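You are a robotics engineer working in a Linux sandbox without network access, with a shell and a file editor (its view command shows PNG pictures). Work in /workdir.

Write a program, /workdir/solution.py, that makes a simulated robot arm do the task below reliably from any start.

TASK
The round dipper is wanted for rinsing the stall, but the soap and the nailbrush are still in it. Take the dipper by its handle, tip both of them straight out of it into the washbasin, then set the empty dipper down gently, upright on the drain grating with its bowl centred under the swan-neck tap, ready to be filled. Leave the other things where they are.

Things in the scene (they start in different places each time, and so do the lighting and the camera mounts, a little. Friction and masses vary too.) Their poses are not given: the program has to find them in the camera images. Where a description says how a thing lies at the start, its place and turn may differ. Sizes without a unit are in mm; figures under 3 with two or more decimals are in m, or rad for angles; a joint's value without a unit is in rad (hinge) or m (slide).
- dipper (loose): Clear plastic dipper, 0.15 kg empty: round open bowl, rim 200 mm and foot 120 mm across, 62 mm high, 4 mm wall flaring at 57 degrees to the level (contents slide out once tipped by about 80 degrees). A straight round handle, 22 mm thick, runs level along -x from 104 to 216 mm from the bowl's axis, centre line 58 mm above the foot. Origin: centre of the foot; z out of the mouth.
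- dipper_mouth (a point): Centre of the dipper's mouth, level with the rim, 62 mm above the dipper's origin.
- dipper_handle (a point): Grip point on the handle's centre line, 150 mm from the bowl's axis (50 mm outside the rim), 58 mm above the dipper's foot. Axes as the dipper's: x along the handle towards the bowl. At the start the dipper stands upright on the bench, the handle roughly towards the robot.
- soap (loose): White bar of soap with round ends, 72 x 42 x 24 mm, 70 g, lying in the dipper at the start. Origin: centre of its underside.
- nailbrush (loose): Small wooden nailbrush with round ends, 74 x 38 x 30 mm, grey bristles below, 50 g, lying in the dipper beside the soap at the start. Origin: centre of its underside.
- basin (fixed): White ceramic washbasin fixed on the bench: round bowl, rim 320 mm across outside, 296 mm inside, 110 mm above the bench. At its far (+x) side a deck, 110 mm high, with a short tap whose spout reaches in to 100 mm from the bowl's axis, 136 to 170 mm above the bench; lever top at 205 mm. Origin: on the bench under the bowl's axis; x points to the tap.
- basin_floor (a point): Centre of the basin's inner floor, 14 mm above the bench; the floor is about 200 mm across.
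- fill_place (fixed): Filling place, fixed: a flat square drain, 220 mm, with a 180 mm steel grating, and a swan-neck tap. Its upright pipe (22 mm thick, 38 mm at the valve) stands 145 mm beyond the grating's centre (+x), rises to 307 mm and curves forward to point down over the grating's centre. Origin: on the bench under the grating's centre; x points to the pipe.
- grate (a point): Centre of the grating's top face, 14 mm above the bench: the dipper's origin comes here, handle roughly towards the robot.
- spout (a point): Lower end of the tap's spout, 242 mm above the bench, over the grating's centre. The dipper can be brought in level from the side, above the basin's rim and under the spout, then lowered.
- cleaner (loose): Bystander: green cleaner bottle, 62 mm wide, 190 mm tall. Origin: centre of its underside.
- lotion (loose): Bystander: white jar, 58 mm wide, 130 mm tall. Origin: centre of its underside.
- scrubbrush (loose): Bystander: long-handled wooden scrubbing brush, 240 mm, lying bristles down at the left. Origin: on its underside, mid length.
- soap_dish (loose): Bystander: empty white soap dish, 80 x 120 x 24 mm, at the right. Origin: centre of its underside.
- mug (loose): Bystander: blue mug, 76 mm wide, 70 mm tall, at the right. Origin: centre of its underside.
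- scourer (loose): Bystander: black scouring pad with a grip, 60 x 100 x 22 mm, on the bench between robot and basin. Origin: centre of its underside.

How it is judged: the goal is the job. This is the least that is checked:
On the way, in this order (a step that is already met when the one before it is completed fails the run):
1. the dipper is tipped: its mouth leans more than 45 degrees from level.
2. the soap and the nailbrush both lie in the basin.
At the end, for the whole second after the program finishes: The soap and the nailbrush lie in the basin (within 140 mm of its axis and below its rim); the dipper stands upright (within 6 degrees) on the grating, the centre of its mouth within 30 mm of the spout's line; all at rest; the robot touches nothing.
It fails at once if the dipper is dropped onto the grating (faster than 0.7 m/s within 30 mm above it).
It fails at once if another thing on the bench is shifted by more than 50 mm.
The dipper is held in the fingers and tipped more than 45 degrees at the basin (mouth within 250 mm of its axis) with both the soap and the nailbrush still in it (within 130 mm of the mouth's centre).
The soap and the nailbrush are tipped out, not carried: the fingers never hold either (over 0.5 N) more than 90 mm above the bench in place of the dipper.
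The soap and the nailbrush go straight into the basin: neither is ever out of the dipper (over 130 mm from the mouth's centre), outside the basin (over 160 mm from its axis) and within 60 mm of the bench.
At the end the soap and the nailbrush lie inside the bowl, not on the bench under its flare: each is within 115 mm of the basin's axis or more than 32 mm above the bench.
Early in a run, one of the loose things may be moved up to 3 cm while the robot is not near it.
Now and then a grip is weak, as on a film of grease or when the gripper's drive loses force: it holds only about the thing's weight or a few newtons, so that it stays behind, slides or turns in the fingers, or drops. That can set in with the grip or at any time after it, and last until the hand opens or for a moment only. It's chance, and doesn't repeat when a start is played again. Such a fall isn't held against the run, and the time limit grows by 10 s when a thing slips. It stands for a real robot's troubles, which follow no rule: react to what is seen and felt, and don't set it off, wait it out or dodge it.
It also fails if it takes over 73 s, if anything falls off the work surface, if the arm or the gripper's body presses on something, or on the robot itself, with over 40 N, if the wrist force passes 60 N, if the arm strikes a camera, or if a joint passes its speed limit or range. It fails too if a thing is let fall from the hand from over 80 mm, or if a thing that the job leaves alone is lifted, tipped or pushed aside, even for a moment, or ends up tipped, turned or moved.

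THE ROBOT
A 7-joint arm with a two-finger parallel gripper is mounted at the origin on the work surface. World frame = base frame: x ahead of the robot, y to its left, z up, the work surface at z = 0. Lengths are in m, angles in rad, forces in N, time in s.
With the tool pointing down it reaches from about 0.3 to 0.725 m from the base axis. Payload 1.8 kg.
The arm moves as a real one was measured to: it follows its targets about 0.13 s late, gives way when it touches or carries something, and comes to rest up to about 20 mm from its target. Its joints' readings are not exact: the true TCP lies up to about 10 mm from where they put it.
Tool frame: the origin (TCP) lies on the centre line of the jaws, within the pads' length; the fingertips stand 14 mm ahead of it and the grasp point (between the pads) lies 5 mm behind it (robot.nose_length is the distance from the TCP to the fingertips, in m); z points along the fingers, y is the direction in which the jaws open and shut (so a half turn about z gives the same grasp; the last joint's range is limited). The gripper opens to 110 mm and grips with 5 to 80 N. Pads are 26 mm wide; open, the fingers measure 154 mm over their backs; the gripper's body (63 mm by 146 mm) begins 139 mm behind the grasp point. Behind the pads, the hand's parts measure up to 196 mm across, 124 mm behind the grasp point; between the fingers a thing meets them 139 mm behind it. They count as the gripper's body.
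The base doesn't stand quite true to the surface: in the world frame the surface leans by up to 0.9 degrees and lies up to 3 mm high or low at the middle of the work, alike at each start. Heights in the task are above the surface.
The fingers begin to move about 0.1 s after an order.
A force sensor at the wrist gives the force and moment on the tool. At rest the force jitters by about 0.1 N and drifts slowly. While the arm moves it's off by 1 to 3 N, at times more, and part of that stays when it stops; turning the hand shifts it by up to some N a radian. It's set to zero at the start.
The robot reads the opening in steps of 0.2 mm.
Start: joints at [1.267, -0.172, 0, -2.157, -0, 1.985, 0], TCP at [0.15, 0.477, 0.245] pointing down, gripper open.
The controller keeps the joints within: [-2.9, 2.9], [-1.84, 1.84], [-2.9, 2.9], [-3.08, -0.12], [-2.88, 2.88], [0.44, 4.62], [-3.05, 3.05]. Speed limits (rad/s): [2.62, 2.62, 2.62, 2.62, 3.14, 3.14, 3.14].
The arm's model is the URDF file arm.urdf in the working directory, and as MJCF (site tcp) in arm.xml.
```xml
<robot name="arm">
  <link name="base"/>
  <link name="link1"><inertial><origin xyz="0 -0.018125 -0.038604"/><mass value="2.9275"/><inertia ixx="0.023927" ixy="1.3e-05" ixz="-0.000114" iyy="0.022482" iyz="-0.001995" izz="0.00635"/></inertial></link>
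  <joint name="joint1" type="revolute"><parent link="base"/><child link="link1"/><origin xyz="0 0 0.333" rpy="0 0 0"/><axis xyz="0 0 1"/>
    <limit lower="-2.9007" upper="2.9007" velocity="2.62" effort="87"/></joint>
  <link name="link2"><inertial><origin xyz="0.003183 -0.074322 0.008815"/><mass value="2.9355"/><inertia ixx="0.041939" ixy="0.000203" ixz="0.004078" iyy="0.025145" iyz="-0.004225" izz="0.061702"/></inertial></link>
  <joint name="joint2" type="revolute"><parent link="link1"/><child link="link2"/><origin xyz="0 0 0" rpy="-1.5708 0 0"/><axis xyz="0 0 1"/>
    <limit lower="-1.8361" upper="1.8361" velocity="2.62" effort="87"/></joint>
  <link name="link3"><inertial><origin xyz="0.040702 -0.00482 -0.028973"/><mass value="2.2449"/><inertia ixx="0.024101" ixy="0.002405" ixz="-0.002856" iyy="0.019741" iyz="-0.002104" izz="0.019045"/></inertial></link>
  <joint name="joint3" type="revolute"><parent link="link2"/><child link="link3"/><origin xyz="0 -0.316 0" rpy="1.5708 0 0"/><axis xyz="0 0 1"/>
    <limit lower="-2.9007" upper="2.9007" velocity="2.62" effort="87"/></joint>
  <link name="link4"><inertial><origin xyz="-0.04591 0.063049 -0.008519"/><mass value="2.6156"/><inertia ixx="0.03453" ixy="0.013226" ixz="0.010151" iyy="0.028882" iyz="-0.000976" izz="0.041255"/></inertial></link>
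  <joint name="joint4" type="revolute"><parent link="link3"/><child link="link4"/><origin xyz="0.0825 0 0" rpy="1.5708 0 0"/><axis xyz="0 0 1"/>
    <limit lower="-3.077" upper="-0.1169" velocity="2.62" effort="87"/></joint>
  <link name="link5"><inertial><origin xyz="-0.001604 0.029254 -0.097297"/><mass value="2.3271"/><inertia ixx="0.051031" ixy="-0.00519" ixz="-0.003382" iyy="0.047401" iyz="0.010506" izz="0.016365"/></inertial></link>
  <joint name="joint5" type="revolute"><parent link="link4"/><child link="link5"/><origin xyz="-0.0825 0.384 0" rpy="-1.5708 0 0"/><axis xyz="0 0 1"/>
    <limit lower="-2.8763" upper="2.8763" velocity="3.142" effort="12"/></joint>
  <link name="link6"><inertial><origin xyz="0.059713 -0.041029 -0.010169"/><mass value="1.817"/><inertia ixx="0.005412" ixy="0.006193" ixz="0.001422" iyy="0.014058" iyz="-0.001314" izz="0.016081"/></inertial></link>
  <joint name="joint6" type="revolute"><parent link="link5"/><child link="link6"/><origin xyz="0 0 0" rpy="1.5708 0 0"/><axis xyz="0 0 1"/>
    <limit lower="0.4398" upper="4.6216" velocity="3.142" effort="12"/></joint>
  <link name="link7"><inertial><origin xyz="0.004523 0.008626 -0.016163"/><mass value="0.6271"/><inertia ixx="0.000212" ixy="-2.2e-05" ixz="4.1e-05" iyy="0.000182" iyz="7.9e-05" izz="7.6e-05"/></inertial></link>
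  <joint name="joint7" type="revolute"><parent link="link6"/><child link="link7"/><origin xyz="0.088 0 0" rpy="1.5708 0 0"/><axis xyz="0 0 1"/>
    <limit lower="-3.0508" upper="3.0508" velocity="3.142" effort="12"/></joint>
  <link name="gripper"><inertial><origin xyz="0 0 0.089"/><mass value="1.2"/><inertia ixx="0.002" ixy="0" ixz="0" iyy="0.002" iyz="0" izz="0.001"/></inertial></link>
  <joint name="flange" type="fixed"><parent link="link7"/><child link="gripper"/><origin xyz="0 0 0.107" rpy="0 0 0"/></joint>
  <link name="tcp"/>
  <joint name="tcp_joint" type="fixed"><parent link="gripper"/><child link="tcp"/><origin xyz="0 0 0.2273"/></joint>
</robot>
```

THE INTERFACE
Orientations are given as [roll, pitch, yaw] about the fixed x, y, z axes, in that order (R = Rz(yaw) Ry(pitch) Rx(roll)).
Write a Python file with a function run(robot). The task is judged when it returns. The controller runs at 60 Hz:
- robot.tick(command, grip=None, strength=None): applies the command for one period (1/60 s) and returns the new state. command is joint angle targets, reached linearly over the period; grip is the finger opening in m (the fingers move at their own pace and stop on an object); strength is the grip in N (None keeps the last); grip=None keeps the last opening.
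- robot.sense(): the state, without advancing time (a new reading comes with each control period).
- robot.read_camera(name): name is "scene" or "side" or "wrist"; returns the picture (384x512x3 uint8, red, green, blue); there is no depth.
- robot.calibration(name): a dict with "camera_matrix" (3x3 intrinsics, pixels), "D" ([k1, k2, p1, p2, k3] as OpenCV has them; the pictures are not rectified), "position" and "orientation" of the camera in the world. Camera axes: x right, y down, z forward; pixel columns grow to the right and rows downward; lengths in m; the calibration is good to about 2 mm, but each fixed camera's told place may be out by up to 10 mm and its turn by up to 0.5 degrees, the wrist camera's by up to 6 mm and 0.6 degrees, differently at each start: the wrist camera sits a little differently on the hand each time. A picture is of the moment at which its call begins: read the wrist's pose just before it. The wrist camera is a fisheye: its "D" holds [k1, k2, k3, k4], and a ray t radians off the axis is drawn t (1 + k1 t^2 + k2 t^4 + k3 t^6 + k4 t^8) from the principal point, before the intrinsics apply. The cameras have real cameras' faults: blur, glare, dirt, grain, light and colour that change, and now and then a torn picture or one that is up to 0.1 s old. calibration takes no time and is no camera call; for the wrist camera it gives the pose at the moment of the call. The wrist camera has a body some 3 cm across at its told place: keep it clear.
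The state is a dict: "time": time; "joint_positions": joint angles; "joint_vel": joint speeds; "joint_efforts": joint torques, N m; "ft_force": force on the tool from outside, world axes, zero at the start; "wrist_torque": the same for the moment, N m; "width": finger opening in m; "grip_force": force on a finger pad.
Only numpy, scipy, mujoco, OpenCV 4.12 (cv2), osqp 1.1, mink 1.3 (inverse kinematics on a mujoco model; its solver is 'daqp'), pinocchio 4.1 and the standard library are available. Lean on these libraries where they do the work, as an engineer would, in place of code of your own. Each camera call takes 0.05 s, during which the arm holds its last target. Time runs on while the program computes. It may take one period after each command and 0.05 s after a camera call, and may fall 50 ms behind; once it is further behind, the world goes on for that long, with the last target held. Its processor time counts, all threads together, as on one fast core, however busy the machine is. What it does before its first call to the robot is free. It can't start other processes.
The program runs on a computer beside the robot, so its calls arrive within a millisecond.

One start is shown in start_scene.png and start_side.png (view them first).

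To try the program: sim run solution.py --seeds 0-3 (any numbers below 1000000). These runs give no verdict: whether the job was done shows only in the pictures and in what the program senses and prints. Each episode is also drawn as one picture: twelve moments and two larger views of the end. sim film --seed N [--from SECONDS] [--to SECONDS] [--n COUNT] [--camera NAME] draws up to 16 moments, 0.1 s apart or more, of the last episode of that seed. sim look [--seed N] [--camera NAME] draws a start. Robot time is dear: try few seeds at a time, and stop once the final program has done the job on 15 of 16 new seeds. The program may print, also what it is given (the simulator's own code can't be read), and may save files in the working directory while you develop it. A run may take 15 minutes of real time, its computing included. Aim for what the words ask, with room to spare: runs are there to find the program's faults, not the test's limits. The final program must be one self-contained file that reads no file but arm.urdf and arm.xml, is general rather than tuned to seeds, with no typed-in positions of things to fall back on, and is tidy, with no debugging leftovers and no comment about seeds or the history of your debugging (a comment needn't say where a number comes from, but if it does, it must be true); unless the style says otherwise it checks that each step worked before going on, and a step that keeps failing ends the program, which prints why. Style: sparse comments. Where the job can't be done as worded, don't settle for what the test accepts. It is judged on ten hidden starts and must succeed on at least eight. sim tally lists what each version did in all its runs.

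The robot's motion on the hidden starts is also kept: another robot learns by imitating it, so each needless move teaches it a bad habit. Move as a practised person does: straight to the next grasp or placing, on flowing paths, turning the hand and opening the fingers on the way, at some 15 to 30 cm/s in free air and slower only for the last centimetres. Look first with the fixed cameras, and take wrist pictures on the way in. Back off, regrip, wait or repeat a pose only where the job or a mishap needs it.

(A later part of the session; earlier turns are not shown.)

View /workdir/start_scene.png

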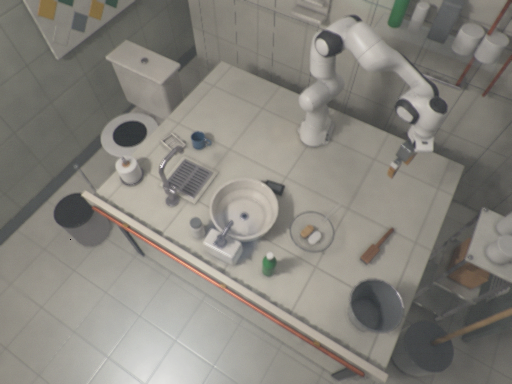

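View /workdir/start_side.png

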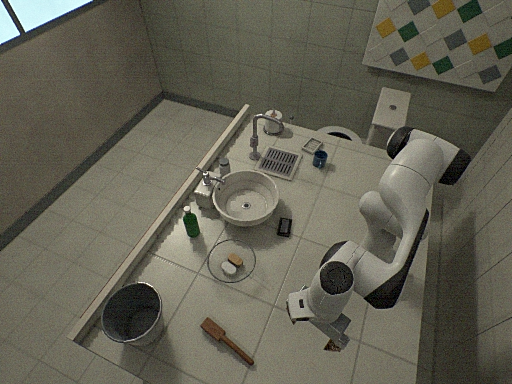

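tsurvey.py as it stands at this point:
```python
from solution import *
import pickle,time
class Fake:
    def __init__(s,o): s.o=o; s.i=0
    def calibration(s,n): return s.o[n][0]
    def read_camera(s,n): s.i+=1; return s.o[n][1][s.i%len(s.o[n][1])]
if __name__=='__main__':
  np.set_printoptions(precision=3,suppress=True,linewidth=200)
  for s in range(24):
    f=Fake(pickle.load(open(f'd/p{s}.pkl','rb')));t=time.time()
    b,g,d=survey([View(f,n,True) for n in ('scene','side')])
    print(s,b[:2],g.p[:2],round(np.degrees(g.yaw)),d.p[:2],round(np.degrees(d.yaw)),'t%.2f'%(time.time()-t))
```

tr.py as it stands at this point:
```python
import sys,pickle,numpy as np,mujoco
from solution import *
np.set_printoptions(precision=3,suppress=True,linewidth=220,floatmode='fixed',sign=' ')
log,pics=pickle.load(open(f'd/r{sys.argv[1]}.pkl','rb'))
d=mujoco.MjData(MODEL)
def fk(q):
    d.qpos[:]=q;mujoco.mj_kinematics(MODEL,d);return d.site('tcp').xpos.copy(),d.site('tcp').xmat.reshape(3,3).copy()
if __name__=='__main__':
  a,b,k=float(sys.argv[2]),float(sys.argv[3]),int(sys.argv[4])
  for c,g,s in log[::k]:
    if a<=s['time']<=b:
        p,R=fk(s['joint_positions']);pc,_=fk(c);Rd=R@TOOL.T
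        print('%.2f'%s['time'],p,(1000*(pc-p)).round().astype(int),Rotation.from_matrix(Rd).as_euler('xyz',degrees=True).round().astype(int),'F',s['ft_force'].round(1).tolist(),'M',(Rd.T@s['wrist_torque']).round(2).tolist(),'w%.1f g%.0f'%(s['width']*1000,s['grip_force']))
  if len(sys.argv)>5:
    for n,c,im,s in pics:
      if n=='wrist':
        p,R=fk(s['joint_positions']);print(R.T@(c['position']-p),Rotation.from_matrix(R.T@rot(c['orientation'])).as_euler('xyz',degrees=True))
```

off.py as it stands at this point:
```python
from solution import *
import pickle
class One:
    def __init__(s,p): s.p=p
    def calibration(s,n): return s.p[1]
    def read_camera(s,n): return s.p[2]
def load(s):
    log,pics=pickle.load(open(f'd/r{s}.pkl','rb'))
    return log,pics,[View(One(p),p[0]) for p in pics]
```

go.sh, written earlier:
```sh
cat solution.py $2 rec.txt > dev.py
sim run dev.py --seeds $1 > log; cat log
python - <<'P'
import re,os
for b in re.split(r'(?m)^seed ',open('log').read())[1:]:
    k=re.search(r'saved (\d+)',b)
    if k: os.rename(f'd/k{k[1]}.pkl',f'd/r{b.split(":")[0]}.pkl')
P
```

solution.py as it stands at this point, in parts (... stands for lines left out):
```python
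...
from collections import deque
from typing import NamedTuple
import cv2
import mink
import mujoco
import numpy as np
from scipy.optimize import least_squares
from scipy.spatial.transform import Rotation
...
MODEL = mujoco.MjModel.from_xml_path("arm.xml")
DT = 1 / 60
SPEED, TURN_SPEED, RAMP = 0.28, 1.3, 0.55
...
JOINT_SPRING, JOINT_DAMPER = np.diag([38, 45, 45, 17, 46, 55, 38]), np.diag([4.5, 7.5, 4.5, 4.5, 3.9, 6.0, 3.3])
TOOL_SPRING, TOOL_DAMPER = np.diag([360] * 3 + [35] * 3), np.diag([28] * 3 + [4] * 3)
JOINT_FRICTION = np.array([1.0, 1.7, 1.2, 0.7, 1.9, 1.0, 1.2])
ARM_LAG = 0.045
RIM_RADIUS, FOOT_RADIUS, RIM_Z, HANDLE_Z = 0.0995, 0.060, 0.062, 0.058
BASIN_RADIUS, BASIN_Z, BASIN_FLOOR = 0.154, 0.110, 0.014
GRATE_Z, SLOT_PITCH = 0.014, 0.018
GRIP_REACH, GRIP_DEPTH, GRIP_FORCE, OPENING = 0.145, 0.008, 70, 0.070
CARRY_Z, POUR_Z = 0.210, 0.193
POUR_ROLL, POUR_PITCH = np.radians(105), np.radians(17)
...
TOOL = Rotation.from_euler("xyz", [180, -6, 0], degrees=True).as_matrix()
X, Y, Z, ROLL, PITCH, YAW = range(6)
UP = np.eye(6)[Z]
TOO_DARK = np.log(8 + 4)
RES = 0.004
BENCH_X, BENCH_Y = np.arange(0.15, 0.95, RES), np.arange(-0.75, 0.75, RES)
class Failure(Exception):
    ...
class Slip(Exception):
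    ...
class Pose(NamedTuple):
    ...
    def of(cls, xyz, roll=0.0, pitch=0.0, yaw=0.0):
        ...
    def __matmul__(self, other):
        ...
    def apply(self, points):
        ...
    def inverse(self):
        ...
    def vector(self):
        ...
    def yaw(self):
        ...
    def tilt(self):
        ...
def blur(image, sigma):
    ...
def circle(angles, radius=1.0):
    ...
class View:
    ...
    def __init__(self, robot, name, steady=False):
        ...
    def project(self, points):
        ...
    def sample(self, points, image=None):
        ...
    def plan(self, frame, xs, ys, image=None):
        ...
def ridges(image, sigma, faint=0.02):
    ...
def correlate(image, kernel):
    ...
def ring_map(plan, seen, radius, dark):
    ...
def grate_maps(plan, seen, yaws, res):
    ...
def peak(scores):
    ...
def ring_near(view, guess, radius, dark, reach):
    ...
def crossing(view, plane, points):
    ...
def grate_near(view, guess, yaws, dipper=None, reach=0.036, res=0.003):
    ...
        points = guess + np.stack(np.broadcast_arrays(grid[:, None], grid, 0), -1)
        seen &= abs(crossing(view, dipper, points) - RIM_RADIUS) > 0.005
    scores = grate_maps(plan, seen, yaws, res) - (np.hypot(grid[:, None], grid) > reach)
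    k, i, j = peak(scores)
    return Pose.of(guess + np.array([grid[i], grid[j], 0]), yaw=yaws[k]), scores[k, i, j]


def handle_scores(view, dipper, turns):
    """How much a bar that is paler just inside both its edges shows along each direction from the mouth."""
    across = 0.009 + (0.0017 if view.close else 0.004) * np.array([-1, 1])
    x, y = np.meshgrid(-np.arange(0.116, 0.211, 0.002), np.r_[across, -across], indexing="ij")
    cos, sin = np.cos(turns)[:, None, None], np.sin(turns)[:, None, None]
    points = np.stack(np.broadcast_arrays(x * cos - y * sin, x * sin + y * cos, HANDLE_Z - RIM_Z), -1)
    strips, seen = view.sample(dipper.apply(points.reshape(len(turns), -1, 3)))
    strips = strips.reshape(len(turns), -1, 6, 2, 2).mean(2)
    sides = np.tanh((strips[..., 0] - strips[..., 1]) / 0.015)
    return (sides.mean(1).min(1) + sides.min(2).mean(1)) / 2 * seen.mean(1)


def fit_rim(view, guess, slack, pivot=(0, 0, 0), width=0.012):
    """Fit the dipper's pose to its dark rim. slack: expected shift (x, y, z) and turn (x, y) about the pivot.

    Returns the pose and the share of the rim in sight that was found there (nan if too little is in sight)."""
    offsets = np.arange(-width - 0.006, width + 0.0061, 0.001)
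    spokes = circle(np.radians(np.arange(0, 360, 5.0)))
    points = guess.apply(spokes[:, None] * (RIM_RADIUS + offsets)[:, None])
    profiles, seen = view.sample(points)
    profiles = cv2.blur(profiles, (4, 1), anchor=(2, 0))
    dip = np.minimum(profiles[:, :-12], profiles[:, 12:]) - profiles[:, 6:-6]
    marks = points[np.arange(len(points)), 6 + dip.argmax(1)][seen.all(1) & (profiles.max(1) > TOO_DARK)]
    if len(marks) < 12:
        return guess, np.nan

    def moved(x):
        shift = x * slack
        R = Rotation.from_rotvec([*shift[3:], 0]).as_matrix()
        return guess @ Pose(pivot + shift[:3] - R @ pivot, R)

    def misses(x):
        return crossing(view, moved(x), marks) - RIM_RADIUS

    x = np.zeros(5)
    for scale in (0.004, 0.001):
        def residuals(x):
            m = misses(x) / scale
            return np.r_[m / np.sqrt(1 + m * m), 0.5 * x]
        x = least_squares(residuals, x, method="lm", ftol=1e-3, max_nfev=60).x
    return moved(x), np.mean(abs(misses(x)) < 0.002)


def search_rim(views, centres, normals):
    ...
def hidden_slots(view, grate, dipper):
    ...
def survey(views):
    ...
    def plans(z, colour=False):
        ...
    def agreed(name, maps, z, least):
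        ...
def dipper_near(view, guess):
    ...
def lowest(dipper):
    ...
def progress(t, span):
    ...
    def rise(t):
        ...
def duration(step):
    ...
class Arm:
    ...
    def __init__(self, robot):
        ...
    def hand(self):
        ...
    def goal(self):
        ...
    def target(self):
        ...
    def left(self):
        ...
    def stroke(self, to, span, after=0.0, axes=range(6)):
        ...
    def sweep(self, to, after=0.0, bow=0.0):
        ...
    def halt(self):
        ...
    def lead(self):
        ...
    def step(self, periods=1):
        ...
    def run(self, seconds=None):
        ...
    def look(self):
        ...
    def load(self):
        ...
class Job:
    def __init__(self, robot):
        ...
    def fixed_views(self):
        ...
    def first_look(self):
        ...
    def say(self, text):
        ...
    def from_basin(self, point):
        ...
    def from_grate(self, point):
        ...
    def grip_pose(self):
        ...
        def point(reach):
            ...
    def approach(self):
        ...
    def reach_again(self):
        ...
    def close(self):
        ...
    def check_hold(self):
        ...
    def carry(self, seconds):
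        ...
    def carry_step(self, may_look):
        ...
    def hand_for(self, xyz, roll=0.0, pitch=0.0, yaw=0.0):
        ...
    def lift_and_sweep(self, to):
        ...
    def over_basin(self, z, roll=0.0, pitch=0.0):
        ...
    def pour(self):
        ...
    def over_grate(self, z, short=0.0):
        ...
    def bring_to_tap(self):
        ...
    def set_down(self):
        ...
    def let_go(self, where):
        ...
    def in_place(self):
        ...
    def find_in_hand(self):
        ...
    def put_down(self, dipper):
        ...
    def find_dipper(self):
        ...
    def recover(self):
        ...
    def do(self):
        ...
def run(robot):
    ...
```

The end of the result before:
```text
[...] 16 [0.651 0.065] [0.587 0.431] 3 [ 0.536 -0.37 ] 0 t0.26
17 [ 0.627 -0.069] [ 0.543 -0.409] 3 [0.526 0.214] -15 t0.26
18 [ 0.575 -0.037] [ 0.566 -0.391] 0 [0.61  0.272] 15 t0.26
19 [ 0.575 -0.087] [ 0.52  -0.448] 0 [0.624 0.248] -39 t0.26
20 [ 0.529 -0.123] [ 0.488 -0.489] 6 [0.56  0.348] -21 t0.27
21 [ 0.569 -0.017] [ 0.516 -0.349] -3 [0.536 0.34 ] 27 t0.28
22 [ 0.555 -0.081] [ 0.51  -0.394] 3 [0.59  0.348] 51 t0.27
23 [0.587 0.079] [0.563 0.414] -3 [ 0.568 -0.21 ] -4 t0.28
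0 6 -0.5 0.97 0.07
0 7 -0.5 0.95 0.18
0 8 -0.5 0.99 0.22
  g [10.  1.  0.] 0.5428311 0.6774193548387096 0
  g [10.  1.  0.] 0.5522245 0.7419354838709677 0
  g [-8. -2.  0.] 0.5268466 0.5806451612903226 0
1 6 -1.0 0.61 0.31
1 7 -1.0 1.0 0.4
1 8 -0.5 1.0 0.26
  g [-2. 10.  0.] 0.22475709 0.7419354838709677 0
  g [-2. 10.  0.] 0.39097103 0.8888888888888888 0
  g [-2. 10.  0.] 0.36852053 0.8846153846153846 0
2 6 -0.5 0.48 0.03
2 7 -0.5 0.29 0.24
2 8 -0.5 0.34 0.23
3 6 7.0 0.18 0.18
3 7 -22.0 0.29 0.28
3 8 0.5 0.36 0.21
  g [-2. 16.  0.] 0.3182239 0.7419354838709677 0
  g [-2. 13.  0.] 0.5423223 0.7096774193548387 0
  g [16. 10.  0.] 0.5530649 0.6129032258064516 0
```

```bash
cd /workdir; python - <<'E'
s=open('solution.py').read()
i=s.index("def handle_scores");j=s.index("def fit_rim")
s=s[:i]+'''def handle_scores(view, dipper, turns):
    """How much a bar that is paler inside both its edges shows along each direction from the mouth."""
    inner, outer = ([0.0065, 0.008], [0.0095, 0.011]) if view.close else ([0.001, 0.0045], [0.0098, 0.0128])
    across = np.r_[inner, outer]
    x, y = np.meshgrid(-np.arange(0.116, 0.211, 0.002), np.r_[across, -across], indexing="ij")
    cos, sin = np.cos(turns)[:, None, None], np.sin(turns)[:, None, None]
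    points = np.stack(np.broadcast_arrays(x * cos - y * sin, x * sin + y * cos, HANDLE_Z - RIM_Z), -1)
    strips, seen = view.sample(dipper.apply(points.reshape(len(turns), -1, 3)))
    strips = strips.reshape(len(turns), -1, 6, 2, 2, 2).mean((2, 5))
    steps = (strips[..., 0] - strips[..., 1]).min(2)
    return np.maximum(np.tanh(steps / (0.008 if view.close else 0.015)), -0.3).mean(1) * seen.mean(1)


'''+s[j:]
open('solution.py','w').write(s)
E
python tsurvey.py | awk '{printf "%s:%s ",$1,$(NF-1)}'; echo; sh go.sh 4-7; python tr.py 4 0 30 12
```

```text
0:-20 1:-3 2:-20 3:12 4:-14 5:6 6:12 7:0 8:-27 9:-4 10:2 11:-20 12:-26 13:2 14:0 15:7 16:9 17:-15 18:14 19:-32 20:-10 21:27 22:-21 23:4 
seed 4: ran (16.76 s, 0.23 s of it while the program computed)
  peaks (forces smoothed over 0.04 s; joint_speed as a share of its limit): {'wrist_N': 4.46, 'joint_speed': 0.51}
  printed:
    [0.547 0.055 0.11 ] [ 0.525  0.399  0.014  0.     0.    -0.052] [ 0.544 -0.288  0.062  0.     0.    -0.236]
    seen [ 0.5574 -0.2932  0.0673  0.      0.     -0.2531]
    seen [ 0.5567 -0.2932  0.0639  0.      0.     -0.2531]
    seen [ 0.5569 -0.2932  0.0635  0.      0.     -0.2531]
    held [ 0.1444  0.0006  0.0017 -0.0022 -0.003  -0.    ] 1.0
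    basin [0.016 0.    0.   ] 0.25798354
    grate [0.01  0.007 0.   ] 0.536201 0
    grate [0.01  0.007 0.   ] 0.5685155 0
    grate [0.01  0.007 0.   ] 0.6037091 0
    touch -0.00371654847457141 3.6503113997924785 -0.22133193810057447 0.6683333333332584
    final [0.0037 0.002  0.0602] 0.7837837837837838
     15.4 s  done: the dipper stands 4 mm from the grating's centre
    saved 40647
seed 5: ran (15.28 s, 0.23 s of it while the program computed)
  peaks (forces smoothed over 0.04 s; joint_speed as a share of its limit): {'wrist_N': 4.51, 'joint_speed': 0.44}
  printed:
    [ 0.577 -0.011  0.11 ] [ 0.485 -0.384  0.014  0.     0.    -0.105] [0.512 0.442 0.062 0.    0.    0.105]
    seen [0.5338 0.4292 0.0608 0.     0.     0.    ]
    seen [0.519  0.4461 0.0628 0.     0.     0.0785]
    seen [0.5189 0.4458 0.0628 0.     0.     0.0829]
    held [ 0.1453 -0.0035  0.0056  0.0004 -0.0031 -0.    ] 1.0
    basin [0.012 0.    0.   ] 0.28824872
    hold 5.98 1.00 [  0.6  -0.8 -12.8   0.8   4.8   0. ]
    hold 7.18 0.74 [ -0.5   4.2 -15.7   0.2   5.8   0. ]
    hold 9.75 0.78 [ -1.3  -0.  -22.7  -1.7   8.8  -0.1]
    grate [ 0.01  -0.005  0.   ] 0.40480357 0
    grate [ 0.01  -0.002  0.   ] 0.43389925 0
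    grate [ 0.01  -0.002  0.   ] 0.45898345 0
    touch 0.0008045892337742305 4.142296176228185 -0.12268003392340715 0.7516666666665959
    final [ 0.0069 -0.0029  0.0696] 0.7837837837837838
     13.9 s  done: the dipper stands 7 mm from the grating's centre
    saved 66158
seed 6: ran (14.79 s, 0.23 s of it while the program computed)
  peaks (forces smoothed over 0.04 s; joint_speed as a share of its limit): {'wrist_N': 4.19, 'joint_speed': 0.41}
  printed:
    [0.625 0.007 0.11 ] [ 0.612 -0.332  0.014  0.     0.    -0.052] [0.532 0.278 0.062 0.    0.    0.209]
    seen [0.5267 0.2775 0.0682 0.     0.     0.2094]
    seen [0.5283 0.2759 0.0634 0.     0.     0.2007]
    seen [0.5261 0.2786 0.0691 0.     0.     0.2138]
    held [ 0.1442 -0.0011  0.004   0.0007 -0.004  -0.    ] 1.0
    basin [-0.004 -0.004  0.   ] 0.22289263
    grate [ 0.001 -0.002  0.   ] 0.4910885 0
    grate [ 0.019 -0.002  0.   ] 0.48762825 0
    grate [ 0.019 -0.002  0.   ] 0.50072205 0
    touch 0.003765406609816377 4.058242646083635 -0.109197857141725 0.8183333333332659
    final [ 0.0083 -0.001   0.0728] 0.6756756756756757
     13.4 s  done: the dipper stands 8 mm from the grating's centre
    saved 9565
seed 7: ran (16.81 s, 0.23 s of it while the program computed)
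  peaks (forces smoothed over 0.04 s; joint_speed as a share of its limit): {'wrist_N': 4.62, 'joint_speed': 0.45}
  printed:
    [0.577 0.005 0.11 ] [0.563 0.329 0.014 0.    0.    0.052] [ 0.592 -0.288  0.062  0.     0.     0.   ]
    seen [ 0.6003 -0.296   0.0684  0.      0.      0.0087]
    seen [ 0.6002 -0.2955  0.0695  0.      0.      0.0524]
    seen [ 0.6001 -0.2954  0.069   0.      0.      0.0567]
    held [ 0.1451 -0.0004  0.0018 -0.0002 -0.0029  0.    ] 0.9354838709677419
    basin [ 0.008 -0.004  0.   ] 0.27502963
    hold 11.41 0.58 [ 0.2  0.1  2.4 -0.5 -0.9  0. ]
    hold 11.81 0.52 [ 0.5  1.  11.4  0.1 -4.5 -0. ]
    grate [0.007 0.004 0.   ] 0.51279974 0
    grate [0.007 0.004 0.   ] 0.52465487 0
    grate [0.007 0.001 0.   ] 0.54472435 0
    touch -0.0002330606010362557 4.443566808086673 -0.16011668892730552 0.7349999999999284
    final [0.0046 0.0028 0.0658] 0.5675675675675675
     15.5 s  done: the dipper stands 5 mm from the grating's centre
    saved 16299
seed 4 drawn, picture: /workdir/pics/film_32_4.png
seed 5 drawn, picture: /workdir/pics/film_32_5.png
seed 6 drawn, picture: /workdir/pics/film_32_6.png
seed 7 drawn, picture: /workdir/pics/film_32_7.png
4 run
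0.54 [ 0.149  0.477  0.245] [-2  1  0] [  0   6  73] F [-0.2, -0.0, 0.1] M [-0.0, -0.01, 0.01] w110.5 g0
0.74 [ 0.152  0.473  0.243] [  0 -24   5] [  0   6  72] F [-0.2, 1.4, 0.1] M [0.07, -0.14, 0.02] w80.3 g0
0.94 [ 0.160  0.445  0.241] [  1 -46   6] [  0   6  69] F [0.0, 2.6, -1.1] M [0.1, -0.19, 0.02] w70.2 g0
1.14 [ 0.174  0.393  0.244] [  0 -43   3] [  0   5  63] F [-0.2, 0.8, 0.2] M [-0.02, 0.05, 0.0] w70.1 g0
1.34 [ 0.188  0.342  0.247] [  0 -41   0] [  0   4  57] F [0.8, 0.3, 0.3] M [0.02, 0.05, 0.0] w70.1 g0
1.54 [ 0.201  0.291  0.246] [  3 -41   0] [  0   4  51] F [-0.1, 0.0, -0.8] M [0.06, 0.03, -0.0] w70.1 g0
1.74 [ 0.217  0.238  0.244] [  7 -38   1] [  0   4  44] F [-0.5, 0.7, -0.9] M [0.06, 0.05, -0.01] w70.1 g0
1.94 [ 0.239  0.185  0.245] [ 12 -35   1] [  0   4  38] F [-0.7, 0.3, 0.8] M [0.07, 0.09, -0.01] w70.1 g0
2.14 [ 0.267  0.132  0.244] [ 20 -30  -1] [  0   3  32] F [-0.1, 3.4, -0.1] M [0.02, -0.01, 0.0] w70.1 g0
2.34 [ 0.294  0.081  0.243] [ 27 -29   1] [  0   3  26] F [-0.4, 1.7, -0.4] M [0.06, 0.07, -0.01] w70.1 g0
2.54 [ 0.321  0.029  0.242] [ 23 -31   3] [  0   2  20] F [-0.7, 1.5, 0.1] M [0.06, 0.05, -0.01] w70.1 g0
2.74 [ 0.342 -0.023  0.243] [ 18 -33   4] [  0   2  14] F [-0.1, 2.4, 0.1] M [0.09, 0.06, -0.02] w70.1 g0
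2.94 [ 0.357 -0.076  0.244] [ 20 -36   2] [ 0  2  7] F [0.1, 4.2, 0.3] M [0.09, 0.13, -0.02] w70.1 g0
3.14 [ 0.371 -0.129  0.245] [ 21 -37   1] [ 0  1  1] F [-0.2, 3.4, 0.7] M [0.12, 0.13, -0.03] w70.1 g0
3.34 [ 0.386 -0.182  0.245] [ 21 -37   1] [ 0  1 -5] F [1.0, 1.9, 0.2] M [0.13, 0.16, -0.02] w70.1 g0
3.54 [ 0.400 -0.229  0.241] [ 10 -17 -11] [  0   0 -10] F [0.9, 1.5, 0.8] M [-0.01, 0.09, -0.03] w70.1 g0
3.84 [ 0.407 -0.253  0.202] [ 13   3 -26] [  0   0 -13] F [-0.7, 2.4, 0.7] M [0.12, 0.29, -0.03] w70.1 g0
4.09 [ 0.418 -0.255  0.160] [  1   0 -28] [  0   0 -14] F [1.4, 2.6, -0.6] M [0.14, 0.09, -0.02] w70.1 g0
4.29 [ 0.418 -0.257  0.120] [  2  -1 -27] [  0   0 -15] F [0.4, 2.3, -1.8] M [0.12, 0.21, -0.01] w70.1 g0
4.49 [ 0.417 -0.258  0.082] [  3   0 -19] [  0   0 -15] F [0.2, 2.7, -1.2] M [0.13, 0.18, -0.02] w70.1 g0
4.69 [ 0.416 -0.260  0.057] [ 3  2  0] [  0   0 -15] F [0.7, 2.3, -1.2] M [0.11, 0.21, -0.02] w70.1 g0
4.89 [ 0.417 -0.259  0.053] [ 2  4  8] [  0   0 -15] F [0.3, 2.7, -0.2] M [0.12, 0.22, -0.04] w70.1 g0
5.09 [ 0.417 -0.258  0.053] [ 1  3  6] [  0   0 -15] F [0.3, 2.9, -0.2] M [0.13, 0.17, -0.01] w44.1 g0
5.34 [ 0.418 -0.258  0.053] [ 0  3  9] [  0   0 -15] F [0.2, 2.5, 0.0] M [0.13, 0.24, -0.02] w18.1 g70
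5.54 [ 0.418 -0.258  0.057] [-4  5 36] [  0   0 -15] F [0.9, 1.9, -4.0] M [0.03, 0.35, -0.06] w18.1 g70
5.79 [ 0.414 -0.252  0.093] [ 0 -2 58] [  1   1 -14] F [0.0, 2.5, -3.4] M [0.09, 0.73, -0.02] w18.1 g70
5.99 [ 0.416 -0.251  0.146] [-4  5 46] [  1   0 -14] F [0.9, 1.5, -2.2] M [0.04, 0.49, -0.02] w18.1 g70
6.24 [ 0.410 -0.231  0.195] [-26  41  13] [  0   0 -12] F [0.4, 0.2, -1.2] M [-0.23, 0.39, -0.09] w18.1 g70
6.49 [ 0.386 -0.162  0.199] [-24  35   6] [ 0  0 -8] F [0.0, 4.2, -2.9] M [0.36, 0.71, 0.05] w18.1 g70
6.69 [ 0.365 -0.108  0.196] [-10  32  12] [ 0  1 -4] F [-0.7, 1.9, -3.5] M [0.09, 0.72, -0.02] w18.1 g70
6.94 [ 0.359 -0.044  0.199] [  6  34   9] [ 0  0  1] F [-0.2, 2.8, -1.8] M [0.16, 0.76, 0.0] w18.1 g70
7.19 [ 0.363  0.024  0.199] [ 18  23   7] [ 0  1  5] F [-0.3, 2.7, -3.2] M [0.25, 0.62, 0.01] w18.1 g70
7.39 [ 0.367  0.059  0.198] [16 -4 13] [ 1  1  7] F [-0.4, 4.5, -3.0] M [0.36, 0.59, 0.05] w18.1 g70
7.64 [ 0.373  0.062  0.202] [17 -2 10] [ 12   2   7] F [-0.4, 3.8, -1.5] M [-0.46, 0.47, -0.1] w18.1 g70
7.84 [ 0.372  0.062  0.205] [ 14   9   7] [ 24   3   8] F [0.2, 0.5, -2.0] M [-1.39, 0.37, -0.34] w18.1 g70
8.09 [ 0.371  0.070  0.205] [ 13   6  11] [ 38   7   9] F [0.2, 0.4, -2.7] M [-1.91, 0.09, -0.4] w18.1 g70
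8.29 [ 0.370  0.075  0.207] [ 13   0  15] [ 50   9   9] F [0.6, 1.0, -1.8] M [-2.41, -0.09, -0.48] w18.1 g70
8.54 [ 0.370  0.078  0.213] [ 12   0  16] [ 64  11   9] F [0.1, 0.5, -2.2] M [-2.81, -0.53, -0.58] w18.1 g70
8.79 [ 0.372  0.080  0.221] [10 -2 16] [ 79  13   9] F [0.8, -0.4, -1.3] M [-2.9, -0.58, -0.48] w18.1 g70
8.99 [ 0.374  0.081  0.230] [ 8 -5 15] [ 92  15   9] F [0.8, -0.2, -1.5] M [-2.73, -0.76, -0.41] w18.1 g70
9.24 [ 0.375  0.081  0.236] [ 6 -4 21] [ 103   16    9] F [0.5, -0.4, -2.6] M [-2.77, -0.9, -0.43] w18.1 g70
9.44 [ 0.376  0.080  0.239] [ 1 -5 13] [ 104   16    9] F [0.5, -0.1, -1.0] M [-2.62, -0.86, -0.41] w18.1 g70
9.74 [ 0.377  0.079  0.239] [-1 -4 10] [ 104   16    9] F [0.6, -0.4, -1.0] M [-2.61, -0.93, -0.39] w18.1 g70
9.94 [ 0.377  0.078  0.241] [-4 -2 18] [ 104   16    9] F [0.3, 0.5, -2.2] M [-2.72, -0.91, -0.43] w18.1 g70
10.19 [ 0.378  0.072  0.241] [-14  10   9] [ 91  14   8] F [0.1, -0.3, -1.7] M [-2.73, -0.7, -0.42] w18.1 g70
10.39 [ 0.377  0.074  0.234] [-20   9  -6] [ 73  12   8] F [1.1, -0.2, -0.5] M [-2.56, -0.53, -0.39] w18.1 g70
10.64 [ 0.369  0.080  0.218] [-15   1  -5] [ 53   9   9] F [-0.1, -0.2, -0.4] M [-2.2, -0.16, -0.35] w18.1 g70
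10.84 [ 0.364  0.078  0.204] [-8 -1  0] [ 36   6   9] F [0.4, 0.5, -0.9] M [-1.63, 0.02, -0.25] w18.1 g70
11.09 [ 0.363  0.070  0.195] [ 1 -1  1] [ 15   4   9] F [0.1, 1.7, -0.1] M [-0.74, 0.22, -0.13] w18.1 g70
11.34 [ 0.360  0.081  0.192] [ 14  20   2] [ 1  2  9] F [-1.4, 2.1, -2.0] M [-0.0, 0.33, -0.04] w18.1 g70
11.54 [ 0.358  0.121  0.195] [ 11  46   6] [  0   2  11] F [-0.6, 1.9, -2.6] M [-0.02, 0.36, -0.03] w18.1 g70
11.79 [ 0.358  0.196  0.199] [ 21  44   1] [  1   1  15] F [-0.2, 1.3, -1.1] M [0.07, 0.46, -0.01] w18.1 g70
11.99 [ 0.366  0.252  0.200] [ 24  47   1] [  1   1  17] F [0.2, 1.0, -0.7] M [0.06, 0.39, -0.02] w18.1 g70
12.29 [ 0.383  0.327  0.199] [ 10  15  12] [  1   1  21] F [-0.4, 3.5, -2.4] M [0.26, 0.21, 0.03] w18.1 g70
12.59 [ 0.385  0.343  0.200] [ 9  2  2] [  1   1  22] F [-0.1, 1.4, -1.4] M [0.03, 0.35, -0.02] w18.1 g70
12.79 [ 0.390  0.344  0.194] [ 23  10 -19] [  1   0  22] F [-0.6, 1.2, 0.1] M [0.04, 0.45, -0.01] w18.1 g70
13.04 [ 0.404  0.350  0.154] [  1   3 -28] [  0   0  22] F [0.9, 1.6, -0.8] M [0.05, 0.28, -0.01] w18.1 g70
13.29 [ 0.401  0.351  0.104] [ 7  5 -8] [  0   0  23] F [-0.5, 2.5, -2.9] M [0.09, 0.48, -0.02] w18.1 g70
13.49 [ 0.401  0.352  0.086] [ 6  3  5] [  0   0  23] F [-0.4, 1.4, -2.2] M [0.08, 0.43, -0.01] w18.1 g70
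13.69 [ 0.402  0.353  0.083] [ 5  2 -4] [  0   0  23] F [-0.3, 1.9, -1.0] M [0.08, 0.39, -0.01] w18.1 g70
13.89 [ 0.402  0.352  0.075] [ 5  2 -7] [  0   0  23] F [-0.1, 1.6, -1.4] M [0.06, 0.4, -0.01] w18.1 g70
14.09 [ 0.402  0.353  0.064] [ 5  1 -5] [  0   0  22] F [-0.4, 1.4, 1.1] M [0.13, 0.24, -0.01] w18.1 g70
14.29 [ 0.405  0.355  0.063] [ 1 -3  3] [  1   0  22] F [-0.4, 1.5, 1.3] M [0.23, -0.03, 0.02] w18.1 g70
14.49 [ 0.405  0.355  0.063] [ 1 -3  2] [  1   0  22] F [-0.6, 1.4, -0.1] M [0.05, 0.21, -0.01] w54.5 g0
14.69 [ 0.405  0.355  0.064] [-5 -6 18] [  1   0  22] F [-0.5, 1.5, -0.8] M [0.05, 0.21, -0.01] w59.9 g0
14.89 [ 0.403  0.352  0.077] [-10  -5  42] [  0   0  22] F [0.2, 1.7, -3.0] M [0.08, 0.21, -0.01] w59.9 g0
15.09 [ 0.399  0.347  0.115] [-8  1 27] [  0   0  22] F [-1.0, 1.0, -0.5] M [0.04, 0.2, -0.01] w59.9 g0
15.29 [ 0.396  0.347  0.142] [-5  2 -1] [  0   0  22] F [-0.5, 1.5, 1.8] M [0.08, 0.2, -0.02] w59.9 g0
```

```bash
cd /workdir; cat > th.py <<'E'
from off import *
np.set_printoptions(precision=2,suppress=True,linewidth=220)
def hs(view,dipper,turns,inner,outer,sc,lo,n,tip=0):
    across = np.r_[inner, outer]
    x, y = np.meshgrid(-np.arange(0.116, 0.211, 0.002), np.r_[across, -across], indexing="ij")
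    cos, sin = np.cos(turns)[:, None, None], np.sin(turns)[:, None, None]
    points = np.stack(np.broadcast_arrays(x * cos - y * sin, x * sin + y * cos, HANDLE_Z - RIM_Z), -1)
    strips, seen = view.sample(dipper.apply(points.reshape(len(turns), -1, 3)))
    strips = strips.reshape(len(turns), -1, n, 2, 2, len(inner)).mean((2, 5))
    st = (strips[..., 0] - strips[..., 1])
    if tip: st=np.where(abs(st)>tip,0,st)
    return np.maximum(np.tanh(st.min(2) / sc), lo).mean(1)
D=[];rows=[]
for s,c,y in ((0,[.541,-.223,.062],-.349),(1,[.526,-.472,.07],-.05),(2,[.519,-.4215,.07],-.34),(3,[.625,-.28,.071],.183),(4,[.557,-.293,.064],-.25),(5,[.519,.446,.063],.08),(6,[.526,.278,.068],.21),(7,[.6,-.295,.069],.01)):
    log,pics,V=load(s)
    for i in (6,7,8):
        d=dipper_near(V[i],Pose.of(c,yaw=y));d=Pose.of(d.p,yaw=y);D.append((V[i],d))
        p,_=V[i].plan(d@Pose.of([0,0,-.004]),np.arange(-.07,-.24,-.0005),np.arange(.07,-.07,-.0005))
        if s>3: rows.append(np.clip((p-blur(p,20))*1000+128,0,255))
cv2.imwrite('v.png',np.vstack([np.hstack(rows[:6]),np.hstack(rows[6:])]).astype(np.uint8))
t=np.radians(np.arange(-30,30.1,.5))
for a in (([.0065,.008],[.0095,.011],.008,-.3,6),([.0075],[.0105],.008,-.3,6),([.0075],[.0105],.008,0,6),([.008],[.0105],.008,-.3,3),([.008],[.0105],.005,-.3,3),([.0075],[.0100],.008,-.3,3),([.008],[.011],.008,-.3,3),([.008],[.0105],.008,-.1,3,.1)):
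    o=[];k=[]
    for v,d in D:
        h=hs(v,d,t,*a);o.append(np.degrees(t[h.argmax()]));k.append([h[abs(t)<.03].max(),h[abs(t)>.045].max()])
    k=np.array(k);print(a,'\n',np.array(o).round().astype(int),'\n',k[:,0],'\n',k[:,1])
E
python th.py
```

View /workdir/v.png

```text
([0.0065, 0.008], [0.0095, 0.011], 0.008, -0.3, 6) 
 [ 0  0  0 -2 -1  0  0  0  0  0  9  0 -1  0  0 -4  0  0  0  0  0  0  2  3] 
 [ 1.    1.    1.    0.67  1.    1.    0.67  0.81  0.67  0.49  0.29  0.51  1.    1.    1.   -0.07  0.98  1.    0.81  0.98  0.92  0.89 -0.17  0.08] 
 [0.08 0.21 0.26 0.3  0.53 0.34 0.34 0.23 0.27 0.32 0.4  0.32 0.19 0.47 0.35 1.   0.28 0.48 0.16 0.13 0.14 0.3  0.24 0.6 ]
([0.0075], [0.0105], 0.008, -0.3, 6) 
 [  0   0   0  -2  -1   0   0   0   0   0 -22   0  -1   0   0  -4   0   0   0   0   0   0   2   3] 
 [ 1.    1.    1.    0.77  1.    1.    0.67  0.48  0.69  0.43  0.32  0.51  1.    1.    1.   -0.1   0.93  1.    0.71  0.97  0.84  0.76  0.22  0.61] 
 [0.09 0.2  0.24 0.31 0.52 0.42 0.31 0.22 0.28 0.36 0.41 0.34 0.24 0.44 0.35 1.   0.41 0.55 0.15 0.14 0.13 0.31 0.24 0.61]
([0.0075], [0.0105], 0.008, 0, 6) 
 [  0   0   0  -2  -1   0   0   0   0   0 -22   0  -1   0   0  -4   0   0   0   0   0   0   2   0] 
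 [1.   1.   1.   0.81 1.   1.   0.75 0.56 0.73 0.54 0.44 0.62 1.   1.   1.   0.12 0.93 1.   0.75 0.97 0.87 0.8  0.34 0.69] 
 [0.17 0.29 0.24 0.42 0.6  0.53 0.46 0.32 0.39 0.43 0.49 0.44 0.35 0.51 0.5  1.   0.48 0.59 0.3  0.29 0.31 0.46 0.38 0.65]
([0.008], [0.0105], 0.008, -0.3, 3) 
 [ 0  0  0 -2  0  0  0 29 -7  0 10  0 -1  0  0 -4  0  0  0  0  0  0  0  0] 
 [ 0.94  0.99  0.92  0.75  1.    1.    0.66  0.19  0.2   0.35  0.19  0.53  1.    1.    1.   -0.14  0.92  0.98  0.42  0.89  0.91  0.47  0.42  0.6 ] 
 [0.08 0.13 0.19 0.38 0.47 0.35 0.29 0.21 0.24 0.28 0.33 0.25 0.15 0.41 0.32 0.99 0.37 0.44 0.11 0.04 0.06 0.25 0.17 0.54]
([0.008], [0.0105], 0.005, -0.3, 3) 
 [ 0  0  0 -2 -1  0  0 30 -7  0 10  0 -1  0  0 -4  0  0  0  0  0  0  0  0] 
 [ 0.95  1.    0.92  0.76  1.    1.    0.67  0.19  0.26  0.4   0.2   0.55  1.    1.    1.   -0.13  0.92  1.    0.46  0.91  0.92  0.56  0.47  0.62] 
 [0.14 0.19 0.28 0.48 0.51 0.39 0.3  0.32 0.29 0.37 0.41 0.33 0.25 0.46 0.32 1.   0.44 0.53 0.18 0.1  0.11 0.28 0.23 0.6 ]
([0.0075], [0.01], 0.008, -0.3, 3) 
 [ 0  0  0 -2 -1  0  0  0  0  0  0  0 -1  0  0 -4  0  0  0  0  0  0  2  0] 
 [ 0.99  1.    0.99  0.75  1.    1.    0.73  0.73  0.73  0.43  0.59  0.6   1.    1.    1.   -0.03  0.92  1.    0.91  0.91  0.92  0.9   0.25  0.81] 
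 [0.08 0.14 0.17 0.24 0.48 0.37 0.28 0.2  0.23 0.27 0.3  0.27 0.13 0.44 0.33 1.   0.34 0.35 0.11 0.07 0.05 0.19 0.18 0.52]
([0.008], [0.011], 0.008, -0.3, 3) 
 [ 0  0  0 -1  0  0  0 30 -8 22  9  0 -1  0  0 -4  0  0  7  0  0  2 30  3] 
 [ 0.92  0.96  0.88  0.75  1.    1.    0.51  0.19  0.11 -0.03  0.12  0.29  1.    1.    1.   -0.09  0.92  0.92  0.1   0.59  0.29  0.04  0.03  0.3 ] 
 [0.07 0.14 0.24 0.4  0.47 0.33 0.24 0.24 0.21 0.31 0.33 0.27 0.2  0.41 0.32 0.92 0.4  0.45 0.13 0.05 0.08 0.25 0.22 0.57]
([0.008], [0.0105], 0.008, -0.1, 3, 0.1) 
 [ 0  0  0 -2  0  0  0  0 -7  0 10  0 -1  0  0 -4  0  0  0  0  0  0  0  0] 
 [0.94 0.99 0.93 0.79 0.86 0.75 0.65 0.25 0.21 0.44 0.3  0.6  1.   1.   1.   0.02 0.62 0.86 0.49 0.9  0.92 0.52 0.5  0.65] 
 [0.11 0.19 0.18 0.42 0.36 0.34 0.23 0.25 0.31 0.33 0.38 0.32 0.23 0.25 0.29 0.92 0.34 0.32 0.16 0.16 0.16 0.2  0.25 0.57]
```

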